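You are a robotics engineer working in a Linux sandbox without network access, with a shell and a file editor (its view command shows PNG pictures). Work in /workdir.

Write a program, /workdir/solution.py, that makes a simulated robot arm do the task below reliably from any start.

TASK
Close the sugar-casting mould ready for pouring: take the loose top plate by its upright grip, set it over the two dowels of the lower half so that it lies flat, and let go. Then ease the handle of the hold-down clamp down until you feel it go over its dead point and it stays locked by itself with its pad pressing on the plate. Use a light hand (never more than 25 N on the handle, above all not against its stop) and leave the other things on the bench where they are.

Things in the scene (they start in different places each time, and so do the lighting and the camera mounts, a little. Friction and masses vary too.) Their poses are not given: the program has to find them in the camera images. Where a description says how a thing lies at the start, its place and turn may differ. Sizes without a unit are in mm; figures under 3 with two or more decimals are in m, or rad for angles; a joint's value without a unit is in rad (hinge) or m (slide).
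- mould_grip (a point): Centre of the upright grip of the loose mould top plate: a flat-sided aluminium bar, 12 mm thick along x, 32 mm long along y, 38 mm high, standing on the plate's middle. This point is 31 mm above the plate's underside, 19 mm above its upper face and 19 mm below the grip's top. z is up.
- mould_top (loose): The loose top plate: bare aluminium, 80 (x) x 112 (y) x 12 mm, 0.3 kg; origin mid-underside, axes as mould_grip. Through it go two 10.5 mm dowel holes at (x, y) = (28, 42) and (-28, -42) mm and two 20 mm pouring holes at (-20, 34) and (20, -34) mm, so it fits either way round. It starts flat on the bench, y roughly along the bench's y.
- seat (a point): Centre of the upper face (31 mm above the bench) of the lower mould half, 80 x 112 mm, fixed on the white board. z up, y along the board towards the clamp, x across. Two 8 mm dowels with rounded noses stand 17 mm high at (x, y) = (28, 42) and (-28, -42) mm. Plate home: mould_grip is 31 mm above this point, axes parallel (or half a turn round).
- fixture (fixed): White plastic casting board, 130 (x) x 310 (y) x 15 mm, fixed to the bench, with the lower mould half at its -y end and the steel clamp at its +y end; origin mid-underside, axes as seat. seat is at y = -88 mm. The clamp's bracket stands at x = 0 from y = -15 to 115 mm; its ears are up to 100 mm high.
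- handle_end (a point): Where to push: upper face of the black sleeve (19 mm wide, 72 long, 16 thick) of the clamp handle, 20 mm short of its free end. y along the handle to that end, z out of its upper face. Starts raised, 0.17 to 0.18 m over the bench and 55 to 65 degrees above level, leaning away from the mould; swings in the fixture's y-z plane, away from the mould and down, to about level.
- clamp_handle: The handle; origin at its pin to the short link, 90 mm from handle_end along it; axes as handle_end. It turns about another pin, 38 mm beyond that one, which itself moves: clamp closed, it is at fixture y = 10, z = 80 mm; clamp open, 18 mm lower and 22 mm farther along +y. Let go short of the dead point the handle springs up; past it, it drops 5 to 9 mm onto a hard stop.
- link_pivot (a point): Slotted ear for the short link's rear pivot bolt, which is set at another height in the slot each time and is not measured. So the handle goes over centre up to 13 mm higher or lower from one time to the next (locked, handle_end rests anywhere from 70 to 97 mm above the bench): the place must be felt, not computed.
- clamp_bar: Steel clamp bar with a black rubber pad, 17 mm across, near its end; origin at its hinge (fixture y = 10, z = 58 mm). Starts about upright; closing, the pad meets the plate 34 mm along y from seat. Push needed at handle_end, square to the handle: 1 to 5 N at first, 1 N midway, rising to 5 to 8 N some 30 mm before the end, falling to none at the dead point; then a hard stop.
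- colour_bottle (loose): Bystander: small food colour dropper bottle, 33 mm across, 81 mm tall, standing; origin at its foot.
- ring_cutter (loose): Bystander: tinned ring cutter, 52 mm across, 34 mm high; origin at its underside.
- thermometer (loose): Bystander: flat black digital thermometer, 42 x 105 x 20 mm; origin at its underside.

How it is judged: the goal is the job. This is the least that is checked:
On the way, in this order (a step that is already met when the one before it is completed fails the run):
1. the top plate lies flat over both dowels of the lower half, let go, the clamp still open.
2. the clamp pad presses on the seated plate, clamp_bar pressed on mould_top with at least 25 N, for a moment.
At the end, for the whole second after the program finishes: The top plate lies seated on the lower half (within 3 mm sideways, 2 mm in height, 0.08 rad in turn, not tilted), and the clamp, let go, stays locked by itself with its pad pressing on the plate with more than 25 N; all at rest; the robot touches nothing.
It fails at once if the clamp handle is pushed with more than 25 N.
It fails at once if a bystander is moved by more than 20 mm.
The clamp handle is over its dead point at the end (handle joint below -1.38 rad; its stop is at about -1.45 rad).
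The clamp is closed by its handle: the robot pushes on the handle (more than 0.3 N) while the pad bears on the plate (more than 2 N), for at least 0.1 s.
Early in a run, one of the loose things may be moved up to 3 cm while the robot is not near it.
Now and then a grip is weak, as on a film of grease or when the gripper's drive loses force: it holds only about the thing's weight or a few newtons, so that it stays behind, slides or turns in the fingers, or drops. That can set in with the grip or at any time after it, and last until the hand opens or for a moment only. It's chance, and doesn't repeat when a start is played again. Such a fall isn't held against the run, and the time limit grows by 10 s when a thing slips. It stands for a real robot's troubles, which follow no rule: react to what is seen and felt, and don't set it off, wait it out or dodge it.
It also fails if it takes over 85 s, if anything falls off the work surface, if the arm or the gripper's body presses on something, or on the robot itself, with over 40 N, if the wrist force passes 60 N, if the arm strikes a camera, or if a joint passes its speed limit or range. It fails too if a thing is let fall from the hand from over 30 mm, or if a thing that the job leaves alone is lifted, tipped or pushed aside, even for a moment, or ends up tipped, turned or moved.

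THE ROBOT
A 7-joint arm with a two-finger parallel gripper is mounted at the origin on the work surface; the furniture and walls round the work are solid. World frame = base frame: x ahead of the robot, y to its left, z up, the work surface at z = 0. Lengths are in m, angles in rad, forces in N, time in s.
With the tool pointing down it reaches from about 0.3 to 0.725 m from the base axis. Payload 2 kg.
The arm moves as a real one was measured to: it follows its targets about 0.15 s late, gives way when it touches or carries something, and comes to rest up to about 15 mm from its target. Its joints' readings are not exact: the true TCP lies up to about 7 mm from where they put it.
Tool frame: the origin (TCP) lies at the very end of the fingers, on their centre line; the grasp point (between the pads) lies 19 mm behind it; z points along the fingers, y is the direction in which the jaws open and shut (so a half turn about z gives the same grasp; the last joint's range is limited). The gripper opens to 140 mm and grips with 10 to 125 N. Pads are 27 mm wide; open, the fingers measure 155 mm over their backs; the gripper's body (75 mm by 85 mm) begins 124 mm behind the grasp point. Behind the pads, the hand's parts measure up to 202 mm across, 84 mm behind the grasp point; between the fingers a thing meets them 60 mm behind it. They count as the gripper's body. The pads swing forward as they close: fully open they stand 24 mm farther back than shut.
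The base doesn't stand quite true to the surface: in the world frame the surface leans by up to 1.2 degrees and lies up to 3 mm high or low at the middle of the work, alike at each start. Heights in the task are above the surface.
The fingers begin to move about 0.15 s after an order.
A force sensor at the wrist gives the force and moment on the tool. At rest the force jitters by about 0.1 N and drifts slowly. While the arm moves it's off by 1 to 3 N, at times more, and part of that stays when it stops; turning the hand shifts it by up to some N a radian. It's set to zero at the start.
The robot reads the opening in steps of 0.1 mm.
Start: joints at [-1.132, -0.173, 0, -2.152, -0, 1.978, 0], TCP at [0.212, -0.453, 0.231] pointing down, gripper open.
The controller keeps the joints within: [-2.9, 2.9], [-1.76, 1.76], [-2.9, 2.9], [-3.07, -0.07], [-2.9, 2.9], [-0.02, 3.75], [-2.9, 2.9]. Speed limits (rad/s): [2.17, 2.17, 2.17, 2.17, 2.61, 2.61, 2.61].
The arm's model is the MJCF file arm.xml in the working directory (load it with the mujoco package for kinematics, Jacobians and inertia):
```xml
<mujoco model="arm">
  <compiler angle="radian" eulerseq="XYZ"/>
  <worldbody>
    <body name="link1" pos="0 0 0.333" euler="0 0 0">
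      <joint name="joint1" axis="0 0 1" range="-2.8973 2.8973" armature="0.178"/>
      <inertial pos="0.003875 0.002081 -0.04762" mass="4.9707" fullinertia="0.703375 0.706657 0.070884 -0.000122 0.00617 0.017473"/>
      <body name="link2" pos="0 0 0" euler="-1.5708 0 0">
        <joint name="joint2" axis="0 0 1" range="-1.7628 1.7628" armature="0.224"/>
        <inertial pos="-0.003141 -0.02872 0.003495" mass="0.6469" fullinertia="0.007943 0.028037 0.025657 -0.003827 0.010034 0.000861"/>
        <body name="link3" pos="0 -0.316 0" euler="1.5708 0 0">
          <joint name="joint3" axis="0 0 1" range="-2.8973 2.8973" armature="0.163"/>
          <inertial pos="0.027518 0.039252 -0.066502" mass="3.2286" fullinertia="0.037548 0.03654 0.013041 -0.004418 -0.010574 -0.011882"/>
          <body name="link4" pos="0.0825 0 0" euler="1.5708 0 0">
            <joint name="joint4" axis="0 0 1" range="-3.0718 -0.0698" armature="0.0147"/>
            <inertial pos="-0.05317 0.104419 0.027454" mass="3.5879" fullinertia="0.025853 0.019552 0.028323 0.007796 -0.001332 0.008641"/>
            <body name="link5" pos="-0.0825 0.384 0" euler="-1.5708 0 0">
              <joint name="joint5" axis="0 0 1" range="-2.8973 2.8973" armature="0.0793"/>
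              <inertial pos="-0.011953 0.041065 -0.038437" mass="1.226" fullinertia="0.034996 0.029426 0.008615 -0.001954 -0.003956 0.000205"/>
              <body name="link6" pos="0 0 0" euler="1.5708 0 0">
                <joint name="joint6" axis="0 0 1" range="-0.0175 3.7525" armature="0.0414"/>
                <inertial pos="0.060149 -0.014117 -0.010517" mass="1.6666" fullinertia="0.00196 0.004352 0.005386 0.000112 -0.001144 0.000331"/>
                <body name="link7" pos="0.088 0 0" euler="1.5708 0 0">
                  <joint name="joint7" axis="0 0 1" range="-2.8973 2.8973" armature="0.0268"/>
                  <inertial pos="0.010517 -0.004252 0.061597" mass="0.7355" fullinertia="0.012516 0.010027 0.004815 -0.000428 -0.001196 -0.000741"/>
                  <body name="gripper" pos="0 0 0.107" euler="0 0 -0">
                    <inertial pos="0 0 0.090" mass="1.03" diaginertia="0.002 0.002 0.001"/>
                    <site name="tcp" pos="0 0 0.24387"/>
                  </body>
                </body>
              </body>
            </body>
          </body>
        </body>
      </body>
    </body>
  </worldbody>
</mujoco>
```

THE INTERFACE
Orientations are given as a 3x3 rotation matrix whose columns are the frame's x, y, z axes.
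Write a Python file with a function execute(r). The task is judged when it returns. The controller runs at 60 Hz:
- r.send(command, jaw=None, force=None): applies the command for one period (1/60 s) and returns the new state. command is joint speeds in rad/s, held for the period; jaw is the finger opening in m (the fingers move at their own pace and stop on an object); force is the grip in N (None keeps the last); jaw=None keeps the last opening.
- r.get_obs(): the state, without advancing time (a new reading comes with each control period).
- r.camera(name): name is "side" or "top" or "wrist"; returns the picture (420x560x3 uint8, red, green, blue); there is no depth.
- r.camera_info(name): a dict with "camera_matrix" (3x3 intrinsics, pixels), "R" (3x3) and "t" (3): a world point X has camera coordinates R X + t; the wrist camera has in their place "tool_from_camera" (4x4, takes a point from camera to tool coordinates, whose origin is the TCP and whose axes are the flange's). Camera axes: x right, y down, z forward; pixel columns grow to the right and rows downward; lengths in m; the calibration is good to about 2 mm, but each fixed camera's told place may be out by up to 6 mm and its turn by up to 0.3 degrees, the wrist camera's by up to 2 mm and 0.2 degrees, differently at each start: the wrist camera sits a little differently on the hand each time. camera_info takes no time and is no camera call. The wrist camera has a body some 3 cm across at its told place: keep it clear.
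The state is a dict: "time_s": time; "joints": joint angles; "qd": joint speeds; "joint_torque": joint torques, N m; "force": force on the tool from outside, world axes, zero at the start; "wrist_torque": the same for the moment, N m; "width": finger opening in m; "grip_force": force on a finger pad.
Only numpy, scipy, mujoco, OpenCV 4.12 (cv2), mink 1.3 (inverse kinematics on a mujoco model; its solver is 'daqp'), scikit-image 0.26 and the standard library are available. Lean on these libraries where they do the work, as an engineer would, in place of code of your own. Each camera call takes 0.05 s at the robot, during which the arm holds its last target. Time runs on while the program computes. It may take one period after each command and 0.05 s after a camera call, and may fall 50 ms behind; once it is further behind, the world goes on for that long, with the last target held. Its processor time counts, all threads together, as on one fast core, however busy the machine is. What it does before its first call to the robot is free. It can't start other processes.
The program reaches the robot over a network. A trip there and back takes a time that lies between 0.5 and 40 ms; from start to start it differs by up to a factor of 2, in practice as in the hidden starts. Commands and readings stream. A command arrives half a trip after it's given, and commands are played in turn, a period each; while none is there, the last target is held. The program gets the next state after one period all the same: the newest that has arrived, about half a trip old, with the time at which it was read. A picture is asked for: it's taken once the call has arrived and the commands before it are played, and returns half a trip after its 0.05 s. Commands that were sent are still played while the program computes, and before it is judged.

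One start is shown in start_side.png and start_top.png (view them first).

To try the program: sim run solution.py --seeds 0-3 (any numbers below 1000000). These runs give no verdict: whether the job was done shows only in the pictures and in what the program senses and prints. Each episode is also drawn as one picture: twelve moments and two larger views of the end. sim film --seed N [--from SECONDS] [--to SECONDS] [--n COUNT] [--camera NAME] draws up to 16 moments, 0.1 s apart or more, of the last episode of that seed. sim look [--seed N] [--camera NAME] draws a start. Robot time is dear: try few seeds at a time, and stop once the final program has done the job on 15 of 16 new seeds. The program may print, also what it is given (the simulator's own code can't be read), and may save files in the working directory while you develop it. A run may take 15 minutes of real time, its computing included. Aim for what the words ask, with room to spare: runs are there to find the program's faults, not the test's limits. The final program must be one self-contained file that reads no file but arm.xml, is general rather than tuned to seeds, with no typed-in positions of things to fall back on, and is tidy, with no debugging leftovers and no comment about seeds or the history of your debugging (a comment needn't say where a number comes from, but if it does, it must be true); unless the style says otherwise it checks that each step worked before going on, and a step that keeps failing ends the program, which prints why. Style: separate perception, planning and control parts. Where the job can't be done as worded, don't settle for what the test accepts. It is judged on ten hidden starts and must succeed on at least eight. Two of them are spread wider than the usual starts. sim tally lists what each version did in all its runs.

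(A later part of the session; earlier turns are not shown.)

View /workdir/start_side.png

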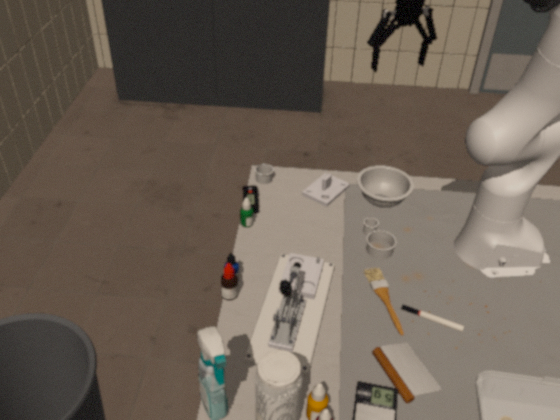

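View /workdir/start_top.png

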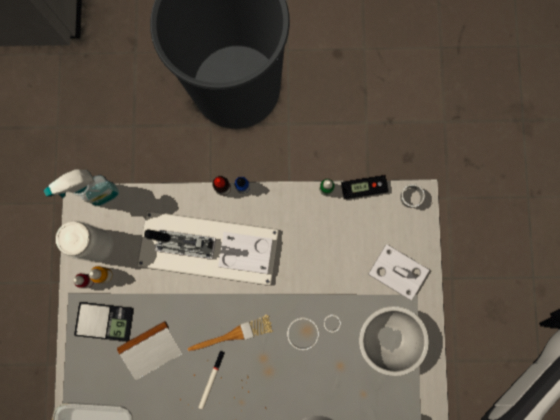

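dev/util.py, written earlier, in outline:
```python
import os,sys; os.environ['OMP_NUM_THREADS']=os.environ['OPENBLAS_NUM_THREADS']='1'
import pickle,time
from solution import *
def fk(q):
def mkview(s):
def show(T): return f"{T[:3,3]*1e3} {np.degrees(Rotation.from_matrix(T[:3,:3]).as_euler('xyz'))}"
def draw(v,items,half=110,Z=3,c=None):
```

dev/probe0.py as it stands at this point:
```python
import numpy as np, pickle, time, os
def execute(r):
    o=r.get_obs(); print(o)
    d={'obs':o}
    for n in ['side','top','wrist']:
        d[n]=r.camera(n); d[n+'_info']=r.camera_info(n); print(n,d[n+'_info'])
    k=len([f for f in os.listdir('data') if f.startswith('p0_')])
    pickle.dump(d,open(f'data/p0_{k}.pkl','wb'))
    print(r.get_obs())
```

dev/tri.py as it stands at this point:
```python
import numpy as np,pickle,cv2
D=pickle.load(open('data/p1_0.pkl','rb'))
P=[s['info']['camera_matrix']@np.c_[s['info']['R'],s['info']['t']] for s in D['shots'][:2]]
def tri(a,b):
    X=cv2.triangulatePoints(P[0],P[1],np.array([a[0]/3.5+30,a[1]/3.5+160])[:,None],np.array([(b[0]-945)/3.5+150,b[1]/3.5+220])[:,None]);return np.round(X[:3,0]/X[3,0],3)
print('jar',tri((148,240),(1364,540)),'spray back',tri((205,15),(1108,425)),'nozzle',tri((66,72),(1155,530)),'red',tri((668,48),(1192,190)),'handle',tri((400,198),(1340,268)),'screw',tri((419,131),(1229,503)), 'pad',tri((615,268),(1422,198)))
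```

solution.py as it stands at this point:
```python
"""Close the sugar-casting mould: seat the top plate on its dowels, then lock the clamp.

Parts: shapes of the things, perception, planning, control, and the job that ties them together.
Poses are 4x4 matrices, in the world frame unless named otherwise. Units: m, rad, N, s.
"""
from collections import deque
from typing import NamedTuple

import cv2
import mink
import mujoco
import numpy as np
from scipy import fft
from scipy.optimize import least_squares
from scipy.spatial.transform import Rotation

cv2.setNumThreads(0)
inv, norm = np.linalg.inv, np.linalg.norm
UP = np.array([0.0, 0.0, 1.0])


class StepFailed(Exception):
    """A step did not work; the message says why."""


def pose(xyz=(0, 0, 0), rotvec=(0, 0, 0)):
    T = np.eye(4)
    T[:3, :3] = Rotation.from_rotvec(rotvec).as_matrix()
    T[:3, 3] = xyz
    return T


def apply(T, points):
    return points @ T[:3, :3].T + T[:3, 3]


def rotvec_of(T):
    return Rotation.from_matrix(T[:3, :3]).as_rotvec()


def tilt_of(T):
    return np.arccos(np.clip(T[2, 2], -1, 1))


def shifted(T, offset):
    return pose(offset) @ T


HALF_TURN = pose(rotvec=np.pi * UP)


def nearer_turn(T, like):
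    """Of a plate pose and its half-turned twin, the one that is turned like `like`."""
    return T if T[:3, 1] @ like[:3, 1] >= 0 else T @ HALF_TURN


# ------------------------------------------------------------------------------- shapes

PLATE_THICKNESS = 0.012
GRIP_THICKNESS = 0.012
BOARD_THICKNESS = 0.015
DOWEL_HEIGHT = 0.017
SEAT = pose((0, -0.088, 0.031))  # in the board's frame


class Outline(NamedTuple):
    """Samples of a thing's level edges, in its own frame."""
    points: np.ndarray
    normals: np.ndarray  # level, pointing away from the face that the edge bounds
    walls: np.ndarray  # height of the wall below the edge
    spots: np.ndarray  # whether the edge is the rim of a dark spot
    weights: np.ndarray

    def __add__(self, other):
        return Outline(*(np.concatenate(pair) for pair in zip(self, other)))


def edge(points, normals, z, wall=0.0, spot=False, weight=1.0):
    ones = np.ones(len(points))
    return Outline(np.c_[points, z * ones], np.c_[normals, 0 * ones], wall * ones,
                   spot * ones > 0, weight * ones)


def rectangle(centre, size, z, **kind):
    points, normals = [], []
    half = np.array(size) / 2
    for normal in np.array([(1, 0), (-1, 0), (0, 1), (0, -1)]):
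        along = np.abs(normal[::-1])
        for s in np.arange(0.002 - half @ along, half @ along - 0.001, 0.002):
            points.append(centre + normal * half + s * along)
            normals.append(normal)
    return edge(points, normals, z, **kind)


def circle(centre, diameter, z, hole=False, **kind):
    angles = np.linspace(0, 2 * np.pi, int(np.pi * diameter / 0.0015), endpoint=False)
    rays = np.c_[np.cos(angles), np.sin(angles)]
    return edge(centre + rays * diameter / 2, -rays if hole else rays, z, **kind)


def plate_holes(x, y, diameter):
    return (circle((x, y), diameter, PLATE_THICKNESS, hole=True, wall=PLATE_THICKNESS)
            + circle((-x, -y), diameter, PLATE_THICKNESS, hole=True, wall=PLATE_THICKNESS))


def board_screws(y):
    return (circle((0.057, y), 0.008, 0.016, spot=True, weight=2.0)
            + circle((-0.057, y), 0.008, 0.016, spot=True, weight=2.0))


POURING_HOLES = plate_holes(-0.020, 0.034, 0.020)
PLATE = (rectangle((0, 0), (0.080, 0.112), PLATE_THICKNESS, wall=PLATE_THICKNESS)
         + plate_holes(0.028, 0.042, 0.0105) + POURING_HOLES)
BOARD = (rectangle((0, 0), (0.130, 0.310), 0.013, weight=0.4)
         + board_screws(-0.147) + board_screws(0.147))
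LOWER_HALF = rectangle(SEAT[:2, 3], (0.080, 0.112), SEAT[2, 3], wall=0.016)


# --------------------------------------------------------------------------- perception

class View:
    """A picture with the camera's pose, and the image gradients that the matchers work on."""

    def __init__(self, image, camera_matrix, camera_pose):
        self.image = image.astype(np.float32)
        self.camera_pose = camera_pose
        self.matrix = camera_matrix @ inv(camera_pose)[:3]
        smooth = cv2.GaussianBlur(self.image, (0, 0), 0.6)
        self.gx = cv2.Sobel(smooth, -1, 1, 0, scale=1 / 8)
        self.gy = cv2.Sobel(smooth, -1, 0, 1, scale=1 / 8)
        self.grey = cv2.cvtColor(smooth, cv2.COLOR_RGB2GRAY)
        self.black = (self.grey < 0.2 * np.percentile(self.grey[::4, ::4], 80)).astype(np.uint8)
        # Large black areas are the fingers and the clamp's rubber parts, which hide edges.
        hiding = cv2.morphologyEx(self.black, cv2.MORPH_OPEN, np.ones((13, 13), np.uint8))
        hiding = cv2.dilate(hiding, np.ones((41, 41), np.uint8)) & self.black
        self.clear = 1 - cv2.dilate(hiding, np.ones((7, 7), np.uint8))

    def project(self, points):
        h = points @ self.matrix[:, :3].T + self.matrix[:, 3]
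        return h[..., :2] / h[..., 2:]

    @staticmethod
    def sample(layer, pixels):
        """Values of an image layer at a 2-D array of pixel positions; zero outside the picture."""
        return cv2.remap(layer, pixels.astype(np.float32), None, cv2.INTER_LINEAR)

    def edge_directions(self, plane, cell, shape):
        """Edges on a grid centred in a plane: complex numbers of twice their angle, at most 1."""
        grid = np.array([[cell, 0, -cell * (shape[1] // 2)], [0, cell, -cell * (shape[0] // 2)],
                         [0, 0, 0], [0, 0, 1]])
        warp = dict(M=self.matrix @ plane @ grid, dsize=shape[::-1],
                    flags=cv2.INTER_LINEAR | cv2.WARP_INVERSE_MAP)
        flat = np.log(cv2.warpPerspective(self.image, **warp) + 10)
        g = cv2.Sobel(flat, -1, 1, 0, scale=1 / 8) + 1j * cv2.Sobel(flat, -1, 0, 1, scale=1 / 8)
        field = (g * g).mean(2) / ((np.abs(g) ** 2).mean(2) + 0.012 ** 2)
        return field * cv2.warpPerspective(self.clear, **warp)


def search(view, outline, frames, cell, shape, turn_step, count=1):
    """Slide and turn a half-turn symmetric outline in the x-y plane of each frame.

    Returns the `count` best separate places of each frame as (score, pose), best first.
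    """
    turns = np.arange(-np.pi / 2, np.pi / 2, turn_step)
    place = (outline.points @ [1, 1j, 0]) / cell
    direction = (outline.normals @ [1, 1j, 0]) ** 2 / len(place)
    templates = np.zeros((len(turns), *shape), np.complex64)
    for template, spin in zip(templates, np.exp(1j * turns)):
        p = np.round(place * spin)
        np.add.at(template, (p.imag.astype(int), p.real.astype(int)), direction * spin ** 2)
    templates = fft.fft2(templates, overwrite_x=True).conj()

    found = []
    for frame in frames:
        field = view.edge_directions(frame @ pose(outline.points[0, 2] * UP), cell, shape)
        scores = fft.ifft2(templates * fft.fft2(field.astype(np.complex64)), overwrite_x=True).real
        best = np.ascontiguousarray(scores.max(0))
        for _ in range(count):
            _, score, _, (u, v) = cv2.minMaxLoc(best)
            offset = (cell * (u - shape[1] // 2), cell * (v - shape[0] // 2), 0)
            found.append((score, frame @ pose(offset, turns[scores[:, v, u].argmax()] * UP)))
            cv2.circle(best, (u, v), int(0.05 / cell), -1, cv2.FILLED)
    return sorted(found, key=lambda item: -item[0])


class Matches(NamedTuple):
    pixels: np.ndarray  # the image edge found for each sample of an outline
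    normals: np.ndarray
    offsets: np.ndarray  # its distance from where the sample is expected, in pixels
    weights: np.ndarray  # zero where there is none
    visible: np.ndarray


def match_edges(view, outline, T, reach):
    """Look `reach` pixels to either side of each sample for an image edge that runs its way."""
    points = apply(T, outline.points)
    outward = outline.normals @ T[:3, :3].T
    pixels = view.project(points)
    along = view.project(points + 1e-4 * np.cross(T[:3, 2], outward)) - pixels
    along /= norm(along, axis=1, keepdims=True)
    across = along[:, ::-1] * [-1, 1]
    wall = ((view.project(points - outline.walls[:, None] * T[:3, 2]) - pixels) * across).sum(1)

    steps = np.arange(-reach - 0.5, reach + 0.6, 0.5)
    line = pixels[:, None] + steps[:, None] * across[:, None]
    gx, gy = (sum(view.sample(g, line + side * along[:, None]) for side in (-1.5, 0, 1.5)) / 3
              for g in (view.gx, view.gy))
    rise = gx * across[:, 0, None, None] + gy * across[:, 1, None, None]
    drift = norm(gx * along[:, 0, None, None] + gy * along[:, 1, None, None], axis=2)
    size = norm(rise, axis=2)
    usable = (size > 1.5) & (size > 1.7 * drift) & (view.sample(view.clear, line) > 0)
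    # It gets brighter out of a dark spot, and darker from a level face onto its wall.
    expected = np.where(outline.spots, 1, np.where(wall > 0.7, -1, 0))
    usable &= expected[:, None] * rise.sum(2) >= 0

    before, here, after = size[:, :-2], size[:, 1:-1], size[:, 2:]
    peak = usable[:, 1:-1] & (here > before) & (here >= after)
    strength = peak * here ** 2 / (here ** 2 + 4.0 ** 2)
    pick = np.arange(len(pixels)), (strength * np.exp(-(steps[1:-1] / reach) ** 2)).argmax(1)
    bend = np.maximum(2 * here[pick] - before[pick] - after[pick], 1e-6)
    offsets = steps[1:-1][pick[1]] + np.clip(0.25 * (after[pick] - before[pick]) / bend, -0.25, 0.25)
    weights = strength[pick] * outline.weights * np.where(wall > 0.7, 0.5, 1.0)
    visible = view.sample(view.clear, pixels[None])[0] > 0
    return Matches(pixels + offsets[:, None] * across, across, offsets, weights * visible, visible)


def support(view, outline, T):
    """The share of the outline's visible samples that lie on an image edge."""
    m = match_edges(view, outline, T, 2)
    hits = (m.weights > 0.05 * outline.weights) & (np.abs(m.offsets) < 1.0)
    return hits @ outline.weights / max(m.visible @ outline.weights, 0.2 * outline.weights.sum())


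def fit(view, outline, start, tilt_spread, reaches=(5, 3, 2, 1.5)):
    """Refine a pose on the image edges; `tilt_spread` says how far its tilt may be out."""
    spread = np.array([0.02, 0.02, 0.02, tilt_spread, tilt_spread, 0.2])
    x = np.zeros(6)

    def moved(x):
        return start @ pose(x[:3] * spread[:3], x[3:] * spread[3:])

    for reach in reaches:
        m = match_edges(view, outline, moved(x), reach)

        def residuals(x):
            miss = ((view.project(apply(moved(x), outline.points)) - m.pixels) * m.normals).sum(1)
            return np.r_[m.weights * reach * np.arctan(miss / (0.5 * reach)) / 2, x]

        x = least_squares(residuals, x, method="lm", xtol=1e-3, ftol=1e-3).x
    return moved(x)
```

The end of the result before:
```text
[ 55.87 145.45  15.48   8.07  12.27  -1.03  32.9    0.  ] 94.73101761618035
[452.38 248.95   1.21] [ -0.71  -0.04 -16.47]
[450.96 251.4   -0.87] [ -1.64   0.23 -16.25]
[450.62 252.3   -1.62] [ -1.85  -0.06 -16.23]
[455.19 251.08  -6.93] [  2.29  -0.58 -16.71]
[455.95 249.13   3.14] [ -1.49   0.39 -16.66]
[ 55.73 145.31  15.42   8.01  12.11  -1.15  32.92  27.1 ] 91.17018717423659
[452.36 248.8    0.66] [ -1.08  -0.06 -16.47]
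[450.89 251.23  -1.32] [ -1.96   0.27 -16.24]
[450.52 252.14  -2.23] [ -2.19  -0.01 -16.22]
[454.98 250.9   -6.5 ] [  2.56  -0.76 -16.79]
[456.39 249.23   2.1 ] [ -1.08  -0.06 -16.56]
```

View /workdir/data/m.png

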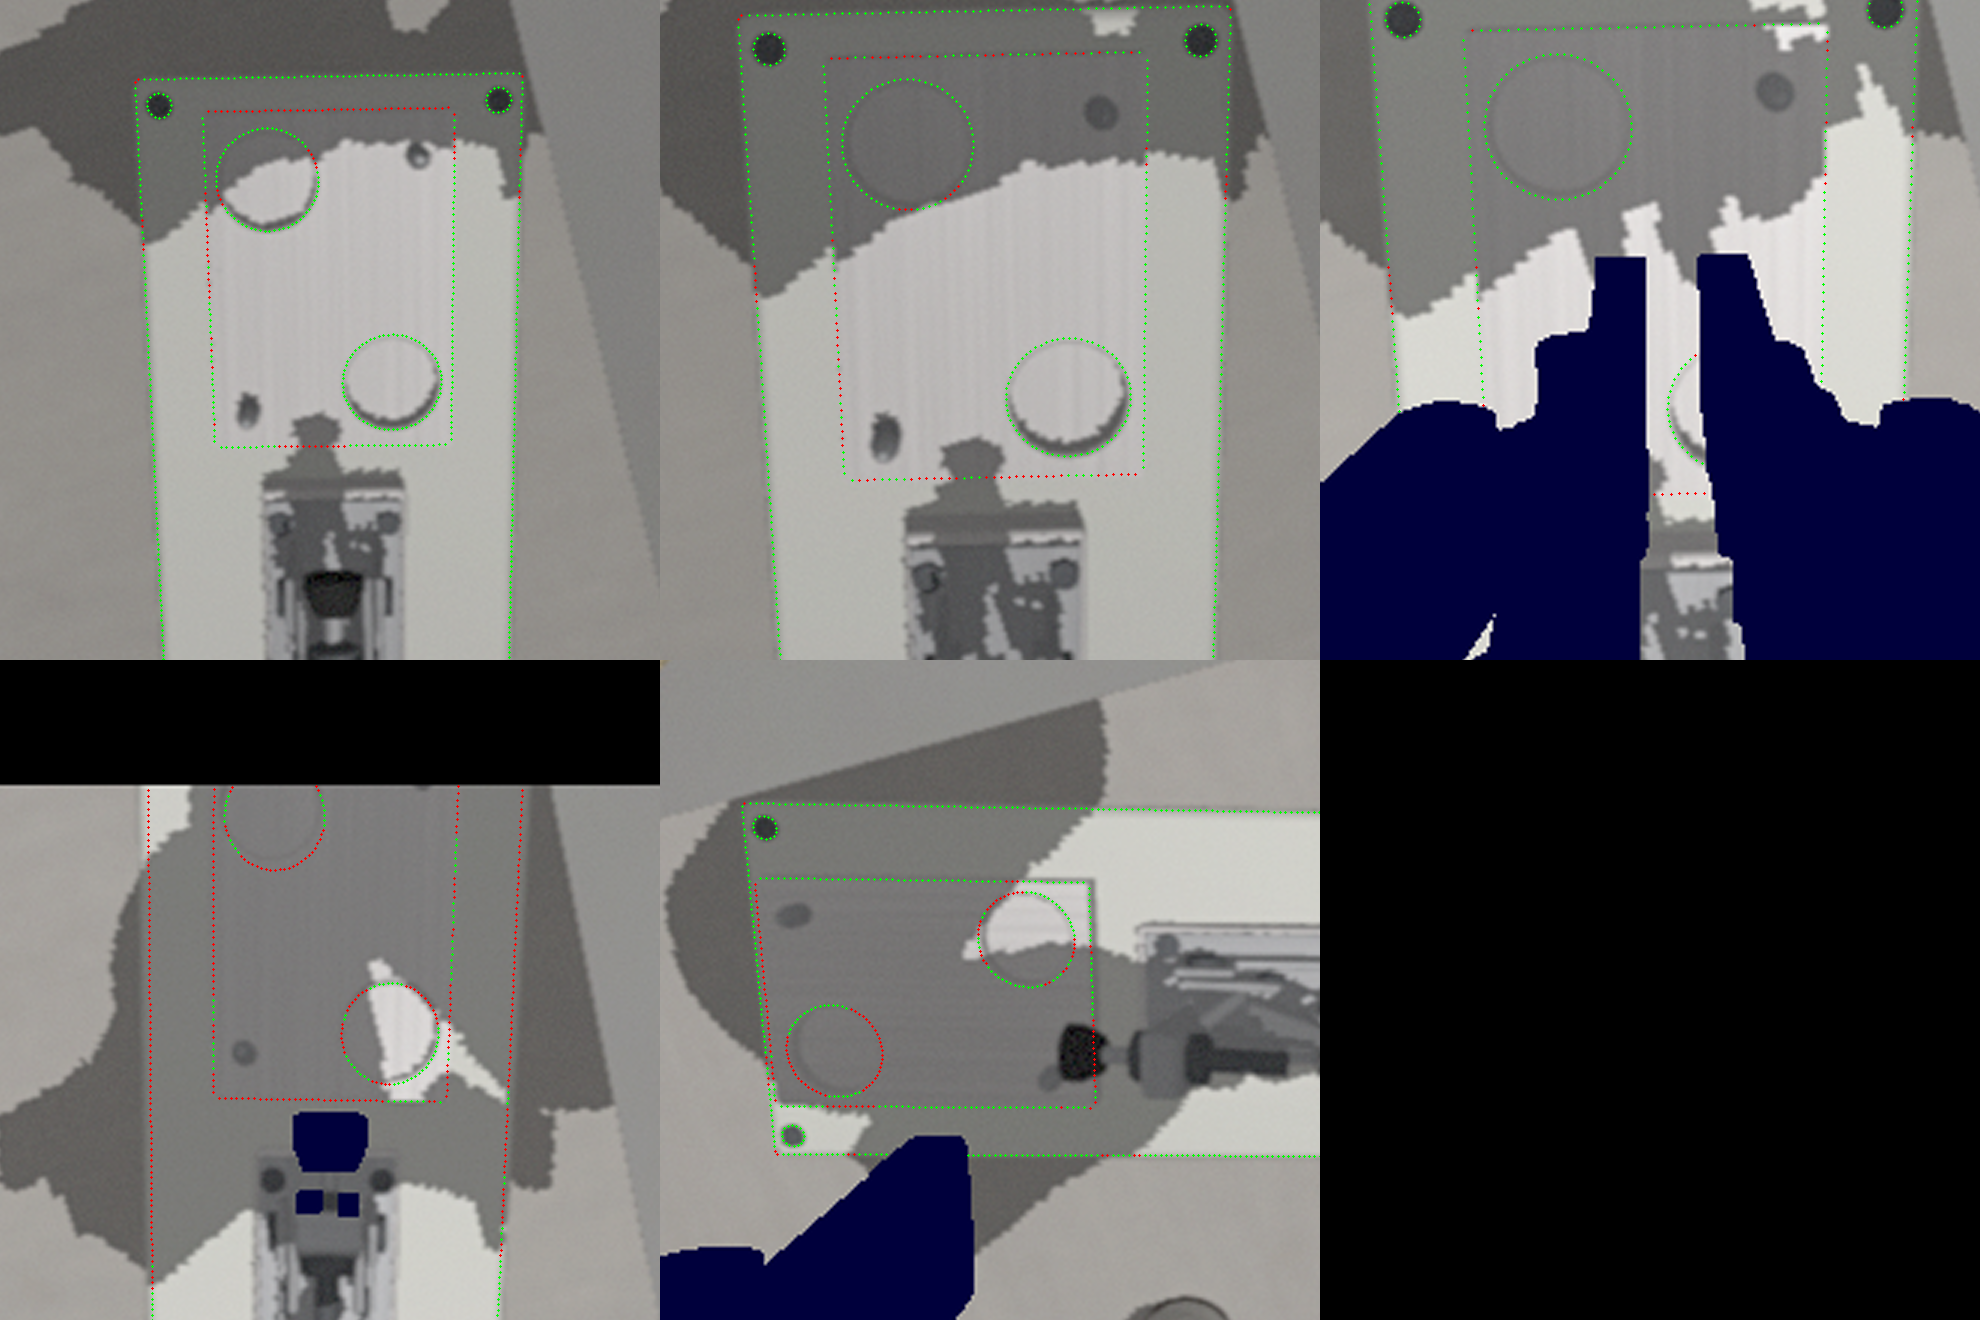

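```bash
cd /workdir; python - <<'E'
s=open('solution.py').read()
s=s.replace('''    return (circle((0.057, y), 0.008, 0.016, spot=True, weight=2.0)
            + circle((-0.057, y), 0.008, 0.016, spot=True, weight=2.0))''','''    return (circle((0.056, y), 0.008, 0.0155, spot=True, weight=2.0)
            + circle((-0.056, y), 0.008, 0.0155, spot=True, weight=2.0))''')
s=s.replace('''BOARD = (rectangle((0, 0), (0.130, 0.310), 0.013, weight=0.4)
         + board_screws(-0.147) + board_screws(0.147))
LOWER_HALF = rectangle(SEAT[:2, 3], (0.080, 0.112), SEAT[2, 3], wall=0.016)
''','''PLATE_CORNERS = np.array([(x, y, z) for x in (-0.040, 0.040) for y in (-0.056, 0.056)
                          for z in (0, PLATE_THICKNESS)])
# The board's edges are rounded: they show a little inside its sides and less sharply.
BOARD_RIM = rectangle((0, 0), (0.1285, 0.309), 0.0125, weight=0.3)
BOARD_SCREWS = board_screws(-0.146) + board_screws(0.146)
BOARD = BOARD_RIM + BOARD_SCREWS

# The clamp's linkage, as (y, z) in the board's frame. The link's pivot is a mid-slot estimate.
BAR_HINGE = np.array([0.010, 0.058])
CRANK, CRANK_OPEN = 0.022, np.radians(80)
LINK_PIN, HANDLE_END, HANDLE_LENGTH = 0.038, 0.128, 0.148  # along the handle, from the crank
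SLEEVE_HALF_THICKNESS = 0.008
LINK_PIVOT = np.array([0.090, 0.081])


def handle_point(angle, along, above=0.0):
    """A point of the handle in the board's frame, with the handle `angle` above level."""
    axis, normal = np.array([np.cos(angle), np.sin(angle)]), np.array([-np.sin(angle), np.cos(angle)])
    cranks = np.linspace(0, CRANK_OPEN, 400)
    pins = BAR_HINGE + CRANK * np.c_[np.sin(cranks), np.cos(cranks)]
    link = norm(LINK_PIVOT - pins[0]) - LINK_PIN
    pin = pins[np.abs(norm(pins + LINK_PIN * axis - LINK_PIVOT, axis=1) - link).argmin()]
    return np.r_[0.0, pin + along * axis + above * normal]
''')
s=s.replace("def search(view, outline, frames, cell, shape, turn_step, count=1):\n    \"\"\"Slide and turn a half-turn symmetric outline in","def search(view, outline, frames, cell, shape, turns, count=1):\n    \"\"\"Slide and turn an outline in")
s=s.replace("    turns = np.arange(-np.pi / 2, np.pi / 2, turn_step)\n","")
s=s.replace("from collections import deque\n","from collections import deque\nfrom copy import copy\n")
s=s.replace('''    def edge_directions(''','''    def behind(self, corners):
        """The same view with whatever lies behind a convex body marked as hidden."""
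        view = copy(self)
        hull = cv2.convexHull(np.round(self.project(corners)).astype(np.int32))
        view.clear = cv2.fillConvexPoly(self.clear.copy(), hull, 0)
        cv2.polylines(view.clear, [hull], True, 0, 3)
        return view

    def edge_directions(''')
s=s.replace('''class StepFailed(Exception):
    """A step did not work; the message says why."""
''','''class StepFailed(Exception):
    """A step did not work; the message says why."""


class PlateLost(StepFailed):
    """The jaws have closed on nothing."""
''')
s+='''

WORKSPACE = pose((0.5, 0, 0))  # middle of the patch in front of the robot that is searched
ANY_TURN = np.radians(np.arange(-90, 90, 3.0))


def spot_board(top):
    """Rough pose of the board in the overhead picture."""
    _, T = search(top, BOARD, [WORKSPACE], 0.002, (512, 256), np.radians(np.arange(-90, 90, 2.0)))[0]
    strip = np.array([(x, y, 0.04) for x in (-0.01, 0, 0.01) for y in np.linspace(0.04, 0.11, 15)])
    # The clamp's end of the board is the darker one.
    return min(T, T @ HALF_TURN, key=lambda T: top.sample(top.grey, top.project(apply(T, strip))[None]).mean())


def spot_plates(top, board):
    """Rough poses of the likeliest plates in the overhead picture, best first."""
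    view = top.behind(apply(board, BOARD_RIM.points))
    return [T for _, T in search(view, PLATE, [WORKSPACE], 0.002, (512, 256), ANY_TURN, count=3)]


def locate_board(view, guess):
    """Full pose of the board, lean included, from a wrist picture of all of it."""
    _, T = search(view, BOARD, [guess], 0.0015, (256, 256), np.radians(np.arange(-4, 4.1, 1.0)))[0]
    T = fit(view, BOARD, T, 0.03)
    if support(view, BOARD_SCREWS, T) < 0.6:
        raise StepFailed("the board is not where the overhead picture shows it")
    return T


def track_board(view, board, plate):
    """Pose of the board from its mould end, seen past the plate; its lean is kept."""
    view = view.behind(apply(plate, PLATE_CORNERS))
    _, T = search(view, BOARD, [board], 0.001, (384, 192), np.radians([-1.0, 0.0, 1.0]))[0]
    fits = [fit(view, BOARD, start, 0.002) for start in (T, board)]
    best = max(fits, key=lambda T: support(view, BOARD, T))
    if support(view, BOARD, best) < 0.5 or norm(best[:3, 3] - board[:3, 3]) > 0.02:
        raise StepFailed("the board's end cannot be made out beside the plate")
    return best


def plate_likeness(view, T):
    """0 to 1. The pouring holes count extra: they tell the plate from the lower half."""
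    return (2 * support(view, PLATE, T) + support(view, POURING_HOLES, T)) / 3


def levelled(T, bench):
    """The pose turned about its origin so that it lies parallel to the bench."""
    result = T.copy()
    result[:3, :3] = Rotation.align_vectors(bench[:3, 2], T[:3, 2])[0].as_matrix() @ T[:3, :3]
    return result


def locate_plate(view, guess, bench):
    """Pose of the loose plate near a guess, or None. It may lie raised or tilted on something."""
    def best_of(frames, cell, shape, tries):
        fits = [fit(view, PLATE, T, 0.2) for _, T in search(view, PLATE, frames, cell, shape, ANY_TURN)[:tries]]
        return max(((plate_likeness(view, T), T) for T in fits), key=lambda item: item[0])

    score, T = best_of([guess], 0.0015, (192, 192), 1)
    if score < 0.7:
        ground = levelled(guess, bench)
        ground[:3, 3] -= bench[:3, 2] * (inv(bench) @ guess)[2, 3]
        leans = [(0, 0, 0)] + [(size * np.cos(a), size * np.sin(a), 0) for size in (0.2, 0.4)
                               for a in np.arange(0, 2 * np.pi, np.pi / 4)]
        frames = [ground @ pose(height * UP, lean) for height in (0.005, 0.025, 0.045) for lean in leans]
        score, T = max((score, T), best_of(frames, 0.002, (128, 128), 8), key=lambda item: item[0])
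    if score < 0.55:
        return None
    if tilt_of(inv(bench) @ T) < 0.06:
        T = fit(view, PLATE, levelled(T, bench), 0.002, (2, 1.5))
    return nearer_turn(T, guess)


def track_held_plate(view, expected):
    """Pose of the plate in the fingers, or None. It may have slid or turned between the pads."""
    T = fit(view, PLATE, expected, 0.01, (4, 3, 2, 1.5))
    if plate_likeness(view, T) < 0.7:
        about_grip = pose(0.031 * UP)
        starts = [expected @ pose(-slide * UP) @ about_grip @ pose(rotvec=(turn, 0, 0)) @ inv(about_grip)
                  for slide in (0, 0.01, 0.02) for turn in (-0.2, 0, 0.2)]
        fits = [fit(view, PLATE, start, 0.1, (7, 4, 2, 1.5)) for start in starts]
        T = max([T] + fits, key=lambda T: plate_likeness(view, T))
    return T if plate_likeness(view, T) >= 0.45 else None


def handle_is_down(view, board):
    """Whether the black sleeve shows where a closed handle lies and not where an open one stands."""
    def blackness(angles):
        lines = np.array([[handle_point(a, along) for along in np.linspace(0.09, 0.14, 12)]
                          for a in np.radians(angles)])
        return view.sample(view.black, view.project(apply(board, lines))).mean(1).max()

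    return blackness(np.arange(-10, 7, 2)) > 0.8 > blackness(np.arange(30, 70, 3))


# ----------------------------------------------------------------------------- planning

# The tool pointing down, its jaws opening along a thing's x and its camera on the thing's -y side.
HAND = np.array([[0, 1, 0, 0], [1, 0, 0, 0], [0, 0, -1, 0], [0, 0, 0, 1.0]])
GRASP = pose((PLATE_THICKNESS + 0.005) * UP) @ HAND  # in the plate's frame
FINGER_HALF_WIDTH = 0.0135
CARRY_HEIGHT = 0.100  # of the plate's underside: above the bottles
SURVEY = pose((0, -0.050, 0.240)) @ HAND  # in the board's frame


def wrist_turn(tool):
    """About the angle that the last joint takes for a tool pose that points down."""
    bearing = np.arctan2(tool[1, 3], tool[0, 3])
    return (bearing - np.arctan2(tool[1, 0], tool[0, 0]) + np.pi) % (2 * np.pi) - np.pi


def easier_turn(plate, board):
    """The plate's pose or its twin: the one whose grasp is well within the wrist's range."""
    wanted = np.clip(wrist_turn(board @ SEAT @ GRASP), -1.0, 1.0)
    return min(plate, plate @ HALF_TURN, key=lambda T: abs(wrist_turn(T @ GRASP) - wanted))


def at_height(T, z):
    return shifted(T, (z - T[2, 3]) * UP)


def over_seat(board, held, height):
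    """The tool pose that puts the held plate `height` above its home."""
    return board @ SEAT @ pose(height * UP) @ inv(held)


def seat_error(board, plate):
    """How far the plate is from home: sideways, in height, in turn and in tilt."""
    E = nearer_turn(inv(board @ SEAT) @ plate, np.eye(4))
    return norm(E[:2, 3]), E[2, 3], abs(rotvec_of(E)[2]), tilt_of(E)


def is_seated(board, plate):
    sideways, height, turn, tilt = seat_error(board, plate)
    return sideways < 0.003 and abs(height) < 0.004 and turn < 0.06 and tilt < 0.06


class Stroke:
    """The path on which the leading edge of the shut fingertips follows the handle's end down."""

    def __init__(self, board):
        self.board = board
        self.angles = np.radians(np.arange(73, -17, -2.0))
        self.points = np.array([handle_point(a, HANDLE_END, SLEEVE_HALF_THICKNESS) for a in self.angles])
        self.distances = np.r_[0, np.cumsum(norm(np.diff(self.points, axis=0), axis=1))]
        self.length = self.distances[-1]

    def tool(self, distance):
        point = np.array([np.interp(distance, self.distances, c) for c in self.points.T])
        return self.board @ pose(point - (0, FINGER_HALF_WIDTH, 0)) @ HAND

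    def normal(self, distance):
        angle = np.interp(distance, self.distances, self.angles)
        return self.board[:3, :3] @ (0, -np.sin(angle), np.cos(angle))


def smoothstep(duration):
    s = np.linspace(0, 1, max(int(duration / PERIOD), 2) + 1)[1:]
    return s ** 3 * (10 - 15 * s + 6 * s ** 2)


class Kinematics:
    def __init__(self):
        self.model = mujoco.MjModel.from_xml_path("arm.xml")
        self.config = mink.Configuration(self.model)
        self.reach = mink.FrameTask("tcp", "site", position_cost=1.0, orientation_cost=0.5)
        self.elbow = mink.PostureTask(self.model, cost=[0, 0, 0.1, 0, 0, 0, 0])
        self.elbow.set_target(np.zeros(7))
        self.limits = [mink.ConfigurationLimit(self.model, min_distance_from_limits=0.08)]

    def tool(self, q):
        self.config.update(q)
        return self.config.get_transform_frame_to_world("tcp", "site").as_matrix()

    def flange_jacobian(self, q):
        self.config.update(q)
        J = np.zeros((6, 7))
        mujoco.mj_jacBody(self.model, self.config.data, J[:3], J[3:], self.model.body("gripper").id)
        return J

    def joints(self, tool, q, iterations=1):
        self.config.update(q)
        self.reach.set_target(mink.SE3.from_matrix(tool))
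        for _ in range(iterations):
            step = mink.solve_ik(self.config, [self.reach, self.elbow], 1.0, "daqp", 1e-6, limits=self.limits)
            self.config.integrate_inplace(step, min(1.0, 0.3 / (np.abs(step).max() + 1e-9)))
        return self.config.q

    def far_joints(self, tool, q):
        seed = q.copy()
        seed[0], seed[6] = np.arctan2(tool[1, 3], tool[0, 3]), np.clip(wrist_turn(tool), -2.7, 2.7)
        q = self.joints(tool, seed, 20)
        miss = inv(tool) @ self.tool(q)
        if norm(miss[:3, 3]) > 0.002 or norm(rotvec_of(miss)) > 0.02:
            raise StepFailed(f"{np.round(tool[:3, 3], 3)} is out of reach")
        return q


# ------------------------------------------------------------------------------ control

PERIOD = 1 / 60


class Arm:
    """Follows a joint reference closely, in spite of the soft drives and their friction."""

    # The drives' springs (in the joints and at the flange) and friction, roughly.
    JOINT_STIFFNESS = np.diag([48, 37, 45, 15, 35, 27, 7.0])
    FLANGE_STIFFNESS = np.diag([700, 700, 700, 11, 11, 11.0])
    FRICTION = np.array([1.0, 1.2, 1.0, 0.7, 0.7, 0.8, 0.25])
    TOP_SPEED = 1.6

    def __init__(self, robot):
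        self.robot, self.kin = robot, Kinematics()
        self.state = robot.get_obs()
        self.target = np.array(self.state["joints"])
        self.references = deque([self.target] * 5, maxlen=5)
        self.trim = np.zeros(7)
        self.forces = deque([self.state["force"]], maxlen=6)
        self.jaw, self.grip = 0.14, 40.0
        self.holding = False

    @property
    def tool(self):
        return self.kin.tool(self.state["joints"])

    @property
    def reference(self):
        return self.kin.tool(self.references[-1])

    @property
    def force(self):
        return np.mean(self.forces, axis=0)

    def step(self, q):
        """One period towards the joint reference q."""
        speed = (q - self.references[-1]) / PERIOD
        self.references.append(q)
        due, due_speed = self.references[0], (self.references[1] - self.references[0]) / PERIOD
        error = due - self.state["joints"] + 0.14 * (due_speed - self.state["qd"])
        self.trim *= 1 - 1.3 * np.abs(speed) * PERIOD
        self.trim = np.clip(self.trim + 1.7 * PERIOD * np.clip(error, -0.013, 0.013), -0.04, 0.04)
        J = self.kin.flange_jacobian(q)
        unstick = np.linalg.solve(self.JOINT_STIFFNESS + J.T @ self.FLANGE_STIFFNESS @ J,
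                                  0.7 * self.FRICTION * np.clip(error / 0.003 + speed / 0.012, -1, 1))
        target = q + 0.09 * speed + 0.25 * np.clip(error, -0.02, 0.02) + self.trim + unstick
        command = np.clip((target - self.target) / PERIOD, -self.TOP_SPEED, self.TOP_SPEED)
        self.target = self.target + command * PERIOD
        self.state = self.robot.send(command, jaw=self.jaw, force=self.grip)
        self.forces.append(self.state["force"])
        if self.holding and self.state["width"] < GRIP_THICKNESS / 2:
            self.holding = False
            raise PlateLost("the plate slipped out of the fingers")

    def step_to(self, tool):
        self.step(self.kin.joints(tool, self.references[-1]))

    def wait(self, duration):
        for _ in range(round(duration / PERIOD)):
            self.step(self.references[-1])

    def settle(self, tolerance=0.002, patience=0.8):
        """Wait until the arm is still and near its reference, but no longer than `patience`."""
        self.wait(0.1)
        for _ in range(round(patience / PERIOD)):
            near = norm(self.tool[:3, 3] - self.reference[:3, 3]) < tolerance
            if near and np.abs(self.state["qd"]).max() < 0.008:
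                return
            self.wait(PERIOD)

    def stop_here(self):
        """Give up the rest of a move: take the arm's present place as the reference."""
        self.references.extend([np.array(self.state["joints"])] * self.references.maxlen)

    def travel(self, tool):
        """A long move through free space."""
        start, zero = self.references[-1], self.force
        change = self.kin.far_joints(tool, start) - start
        distance = norm(tool[:3, 3] - self.reference[:3, 3])
        for s in smoothstep(0.4 + max(1.3 * np.abs(change).max(), 3.5 * distance)):
            self.step(start + s * change)
            if norm(self.force - zero) > 20:
                self.stop_here()
                raise StepFailed("the hand ran into something")

    def line(self, tool, speed, force_limit=12.0):
        """A straight move at the given mean speed. Stops on contact and then returns False."""
        start, zero = self.reference, self.force
        shift, turn = tool[:3, 3] - start[:3, 3], rotvec_of(inv(start) @ tool)
        for s in smoothstep(0.25 + max(norm(shift) / speed, 1.8 * norm(turn))):
            self.step_to(shifted(start, s * shift) @ pose(rotvec=s * turn))
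            if norm(self.force - zero) > force_limit:
                self.stop_here()
                return False
        return True

    def lower(self, depth, speed, touch):
        """Go down until the push back reaches `touch`, giving way sideways. Returns whether it did."""
        start, zero = self.reference, self.force
        give = np.zeros(2)
        for travelled in np.arange(0, depth, speed * PERIOD):
            felt = self.force - zero
            if felt[2] > touch:
                self.stop_here()
                return True
            sideways = felt[:2] * max(0.0, 1 - 1.5 / (norm(felt[:2]) + 1e-9))
            give = np.clip(give + 0.002 * sideways * PERIOD, -0.005, 0.005)
            self.step_to(shifted(start, (*give, -travelled)))
        self.stop_here()
        return False

    def set_jaw(self, opening, grip=40.0):
        """Move the fingers and wait until they have stopped."""
        self.jaw, self.grip = opening, grip
        self.wait(0.3)
        for _ in range(25):
            before = self.state["width"]
            self.wait(0.1)
            if abs(self.state["width"] - before) < 0.0003:
                return

    def look(self, camera="wrist"):
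        image, info = self.robot.camera(camera), self.robot.camera_info(camera)
        self.state = self.robot.get_obs()
        if camera == "wrist":
            return View(image, info["camera_matrix"], self.tool @ info["tool_from_camera"])
        to_camera = np.eye(4)
        to_camera[:3, :3], to_camera[:3, 3] = info["R"], info["t"]
        return View(image, info["camera_matrix"], inv(to_camera))


# ---------------------------------------------------------------------------------- job

class Job:
    def __init__(self, robot):
        self.arm = Arm(robot)
        self.parked = self.arm.tool
        self.board = None
        self.guesses = []  # where to look for the plate next

    def say(self, text):
        print(f"{self.arm.state['time_s']:5.1f} s  {text}")

    def run(self):
        self.retry(self.survey, 2)
        self.retry(self.seat_plate, 5)
        self.retry(self.lock_clamp, 2)

    def retry(self, step, tries):
        for left in reversed(range(tries)):
            try:
                return step()
            except StepFailed as why:
                if not left:
                    raise
                self.say(f"{why}; trying again")

    def rise(self, z):
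        if self.arm.reference[2, 3] < z:
            self.arm.line(at_height(self.arm.reference, z), 0.15, force_limit=20)

    def overview(self):
        """The overhead picture, with the arm out of the way."""
        if norm(self.arm.tool[:3, 3] - self.parked[:3, 3]) > 0.05:
            self.rise(self.parked[2, 3])
            self.arm.travel(self.parked)
        return self.arm.look("top")

    def survey(self):
        top = self.overview()
        board = spot_board(top)
        self.guesses = spot_plates(top, board)
        self.arm.travel(board @ SURVEY)
        self.arm.settle()
        self.board = locate_board(self.arm.look(), board)
        self.say(f"board found at {np.round(self.board[:3, 3], 3)}")

    def seat_plate(self):
        plate = self.find_plate()
        if not is_seated(self.board, plate):
            try:
                self.place(self.pick(plate))
            except PlateLost:
                self.guesses = [at_height(levelled(self.arm.tool @ inv(GRASP), self.board), self.board[2, 3])]
                raise
            finally:
                self.let_go()
            self.check_seated()
        self.say("the plate is seated")

    def find_plate(self):
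        arm = self.arm
        if not self.guesses:
            self.guesses = spot_plates(self.overview(), self.board)
        while self.guesses:
            guess = easier_turn(self.guesses.pop(0), self.board)
            self.rise(0.15)
            arm.jaw = 0.14
            arm.travel(at_height(levelled(guess, self.board) @ GRASP, 0.15))
            arm.settle()
            plate = locate_plate(arm.look(), guess, self.board)
            if plate is not None:
                self.guesses = [plate]
                return easier_turn(plate, self.board)
        raise StepFailed("the plate is not to be seen")

    def pick(self, plate):
        """Grasp and lift the plate. Returns its pose in the tool frame."""
        arm = self.arm
        if tilt_of(plate) > 0.6:
            raise StepFailed("the plate lies too steeply to be grasped")
        arm.jaw = 0.05
        for _ in range(3):
            arm.travel(plate @ pose(0.05 * UP) @ GRASP)
            arm.settle()
            before, plate = plate, locate_plate(arm.look(), plate, self.board)
            if plate is None:
                raise StepFailed("the plate is not to be seen from close by")
            self.guesses = [plate]
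            change = inv(before) @ plate
            if norm(change[:2, 3]) < 0.006 and norm(rotvec_of(change)) < 0.1:
                break
        else:
            raise StepFailed("the plate does not stay put")
        arm.line(plate @ GRASP, 0.06, force_limit=7)
        arm.settle(0.001, 0.4)
        if norm((inv(plate @ GRASP) @ arm.tool)[:3, 3]) > 0.008:
            raise StepFailed("the fingers were stopped on the way to the grip")
        arm.set_jaw(0.0, grip=70.0)
        if abs(arm.state["width"] - GRIP_THICKNESS) > 0.003:
            raise StepFailed("the fingers did not close on the grip")
        grasped = inv(arm.tool) @ plate
        arm.holding = True
        if not arm.line(at_height(arm.reference, CARRY_HEIGHT + GRASP[2, 3]), 0.09, force_limit=20):
            raise StepFailed("the plate is caught on something")
        arm.settle()
        held = self.see_held(arm.look(), grasped)
        slip = inv(grasped) @ held
        if abs(slip[2, 3]) > 0.006 or tilt_of(slip) > 0.1:
            raise StepFailed("the plate has slid in the fingers")
        self.say("the plate is in hand")
        return held

    def see_held(self, view, held):
        tool = self.arm.tool
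        plate = track_held_plate(view, tool @ held)
        if plate is None:
            raise StepFailed("the plate is not to be seen in the fingers")
        return inv(tool) @ plate

    def place(self, held):
        """Carry the plate over, line it up by eye just above the dowels and lower it by feel."""
        arm = self.arm
        board = self.board
        arm.travel(over_seat(board, held, CARRY_HEIGHT - SEAT[2, 3]))
        arm.line(over_seat(board, held, DOWEL_HEIGHT + 0.02), 0.08)
        for _ in range(3):
            for _ in range(6):
                arm.settle(0.0005)
                view = arm.look()
                held = self.see_held(view, held)
                board = track_board(view, board, arm.tool @ held)
                sideways, height, turn, tilt = seat_error(board, arm.tool @ held)
                self.say(f"align {sideways * 1e3:.1f} {height * 1e3:.1f} {turn:.3f} {tilt:.3f}")
                if sideways + 0.05 * turn < 0.001 and height < DOWEL_HEIGHT + 0.008 and tilt < 0.04:
                    break
                arm.line(over_seat(board, held, DOWEL_HEIGHT + 0.005), 0.03, force_limit=6)
            touched = arm.lower(height + 0.02, 0.014, touch=7.0)
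            height = seat_error(board, arm.tool @ held)[1]
            self.say(f"lowered {touched} {height * 1e3:.1f}")
            if touched and height < 0.006:
                self.guesses = [board @ SEAT]
                arm.wait(0.1)
                arm.holding = False
                return
            self.say("the plate did not go down over the dowels")
            arm.line(over_seat(board, held, DOWEL_HEIGHT + 0.012), 0.04, force_limit=20)
        raise StepFailed("the plate will not go over the dowels")

    def let_go(self):
        """Open the fingers, first setting the plate down if it still hangs in them."""
        arm = self.arm
        if arm.holding:
            arm.holding = False
            self.guesses = [at_height(levelled(arm.tool @ inv(GRASP), self.board), self.board[2, 3])]
            arm.lower(arm.tool[2, 3] - self.board[2, 3] - 0.008, 0.03, touch=6.0)
        arm.set_jaw(0.04)

    def check_seated(self):
        arm = self.arm
        self.rise(0.12)
        arm.set_jaw(0.12)
        view = arm.look()
        plate = locate_plate(view, self.guesses[0], self.board)
        if plate is None:
            raise StepFailed("the plate is not to be seen on the mould")
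        self.guesses = [plate]
        self.say(f"seated? {np.round(seat_error(track_board(view, self.board, plate), plate), 4)}")
        if not is_seated(track_board(view, self.board, plate), plate):
            raise StepFailed("the plate does not lie flat over the dowels")

    def lock_clamp(self):
        arm = self.arm
        stroke = Stroke(self.board)
        clear = at_height(stroke.tool(0), 0.23)
        arm.jaw = 0.0
        self.rise(0.2)
        arm.travel(stroke.tool(0))
        arm.settle()
        arm.wait(0.2)
        zero, distance, speed = arm.force, 0.0, 0.0
        while distance < stroke.length:
            height = (inv(self.board) @ arm.tool)[2, 3]
            speed += np.clip((0.035 if height > 0.135 else 0.012) - speed, -0.001, 0.001)
            distance += speed * PERIOD
            arm.step_to(stroke.tool(distance))
            push = (arm.force - zero) @ stroke.normal(distance)
            if push > 12:
                break
        arm.stop_here()
        arm.line(shifted(arm.reference, 0.03 * UP), 0.03)
        self.rise(0.23)
        arm.jaw = 0.14
        arm.travel(self.board @ SURVEY)
        arm.settle()
        self.say(f"down {handle_is_down(arm.look(), self.board)}")


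def execute(r):
    job = Job(r)
    try:
        job.run()
        job.say("done: the mould is closed and the clamp is locked")
    except StepFailed as why:
        job.say(f"stopped: {why}")
'''
open('solution.py','w').write(s)
E
cat > dev/mk.py <<'E'
import sys
s=open('solution.py').read()
extra=open(sys.argv[1]).read() if len(sys.argv)>1 else ''
s+='''

import pickle as _pk, os as _os, traceback as _tb
class _Rec:
    def __init__(s,r): s.r=r;s.D={'shots':[],'log':[],'say':[]}
    def send(s,c,jaw=None,force=None):
        o=s.r.send(c,jaw=jaw,force=force);s.D['log'].append((s.job.arm.references[-1],o,jaw));return o
    def get_obs(s): return s.r.get_obs()
    def camera_info(s,n): return s.r.camera_info(n)
    def camera(s,n):
        im=s.r.camera(n);s.D['shots'].append(dict(name=n,img=im,info=s.r.camera_info(n),obs=s.r.get_obs(),tag=_tb.extract_stack()[-3].name));return im
'''+extra+'''
def execute(r):
    R=_Rec(r);job=R.job=Job(R)
    try:
        job.run();job.say('done')
    except StepFailed as why: job.say(f'stopped: {why}')
    finally:
        R.D['board']=job.board
        k=len([f for f in _os.listdir('data') if f.startswith('r_')]);print('rec',k)
        _pk.dump(R.D,open(f'data/r_{k}.pkl','wb'))
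'''
open('dev/rec.py','w').write(s)
E
cat > dev/t2.py <<'E'
from util import *
S=Stroke(np.eye(4));print(np.c_[np.degrees(S.angles),S.points[:,1:]*1e3,S.distances*1e3][::2])
D=pickle.load(open('data/p1_0.pkl','rb'));V=[mkview(s) for s in D['shots']]
b=spot_board(V[0]);print(show(b),[show(p) for p in spot_plates(V[0],b)]);B=locate_board(V[5],b);print(show(B))
k=Kinematics();q=k.far_joints(B@SURVEY,D['log'][0][0]);print(q)
t=time.process_time()
for i in range(100):k.joints(B@SURVEY,q);k.flange_jacobian(q);k.tool(q)
print((time.process_time()-t)*10,'ms')
print(show(locate_plate(V[3],spot_plates(V[0],b)[0],B)))
t=time.process_time();print(locate_plate(V[6],B@SEAT,B),time.process_time()-t)
E
python dev/t2.py
```

```text
[[ 73.    61.44 186.57   0.  ]
 [ 69.    70.07 184.19   8.95]
 [ 65.    78.51 181.21  17.91]
 [ 61.    86.72 177.65  26.86]
 [ 57.    93.65 177.31  33.79]
 [ 53.    99.84 175.79  40.17]
 [ 49.   105.49 173.11  46.43]
 [ 45.   110.6  169.53  52.68]
 [ 41.   115.23 165.09  59.1 ]
 [ 37.   119.29 159.94  65.66]
 [ 33.   122.87 154.08  72.52]
 [ 29.   125.98 147.58  79.73]
 [ 25.   128.63 140.51  87.29]
 [ 21.   130.99 132.9   95.25]
 [ 17.   132.91 124.89 103.49]
 [ 13.   134.54 116.53 112.01]
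 [  9.   135.94 107.91 120.75]
 [  5.   137.05  99.12 129.6 ]
 [  1.   137.84  90.23 138.53]
 [ -3.   138.4   81.29 147.49]
 [ -7.   138.71  72.33 156.46]
 [-11.   138.71  63.38 165.41]
 [-15.   138.47  54.42 174.37]]
[454. 258.   0.] [  0.   0. -16.] ['[ 422. -144.    0.] [ 0.  0. 15.]', '[ 568. -120.    0.] [0. 0. 6.]', '[286. 492.   0.] [0. 0. 0.]']
[452.51 249.43   0.12] [ -0.85  -0.04 -16.46]
[ 0.44 -0.22  0.   -2.17 -0.01  1.94 -0.83]
0.1907543699999792 ms
[ 422.92 -167.34    2.91] [-0.76  0.45 17.13]
None 0.931414328999999
```

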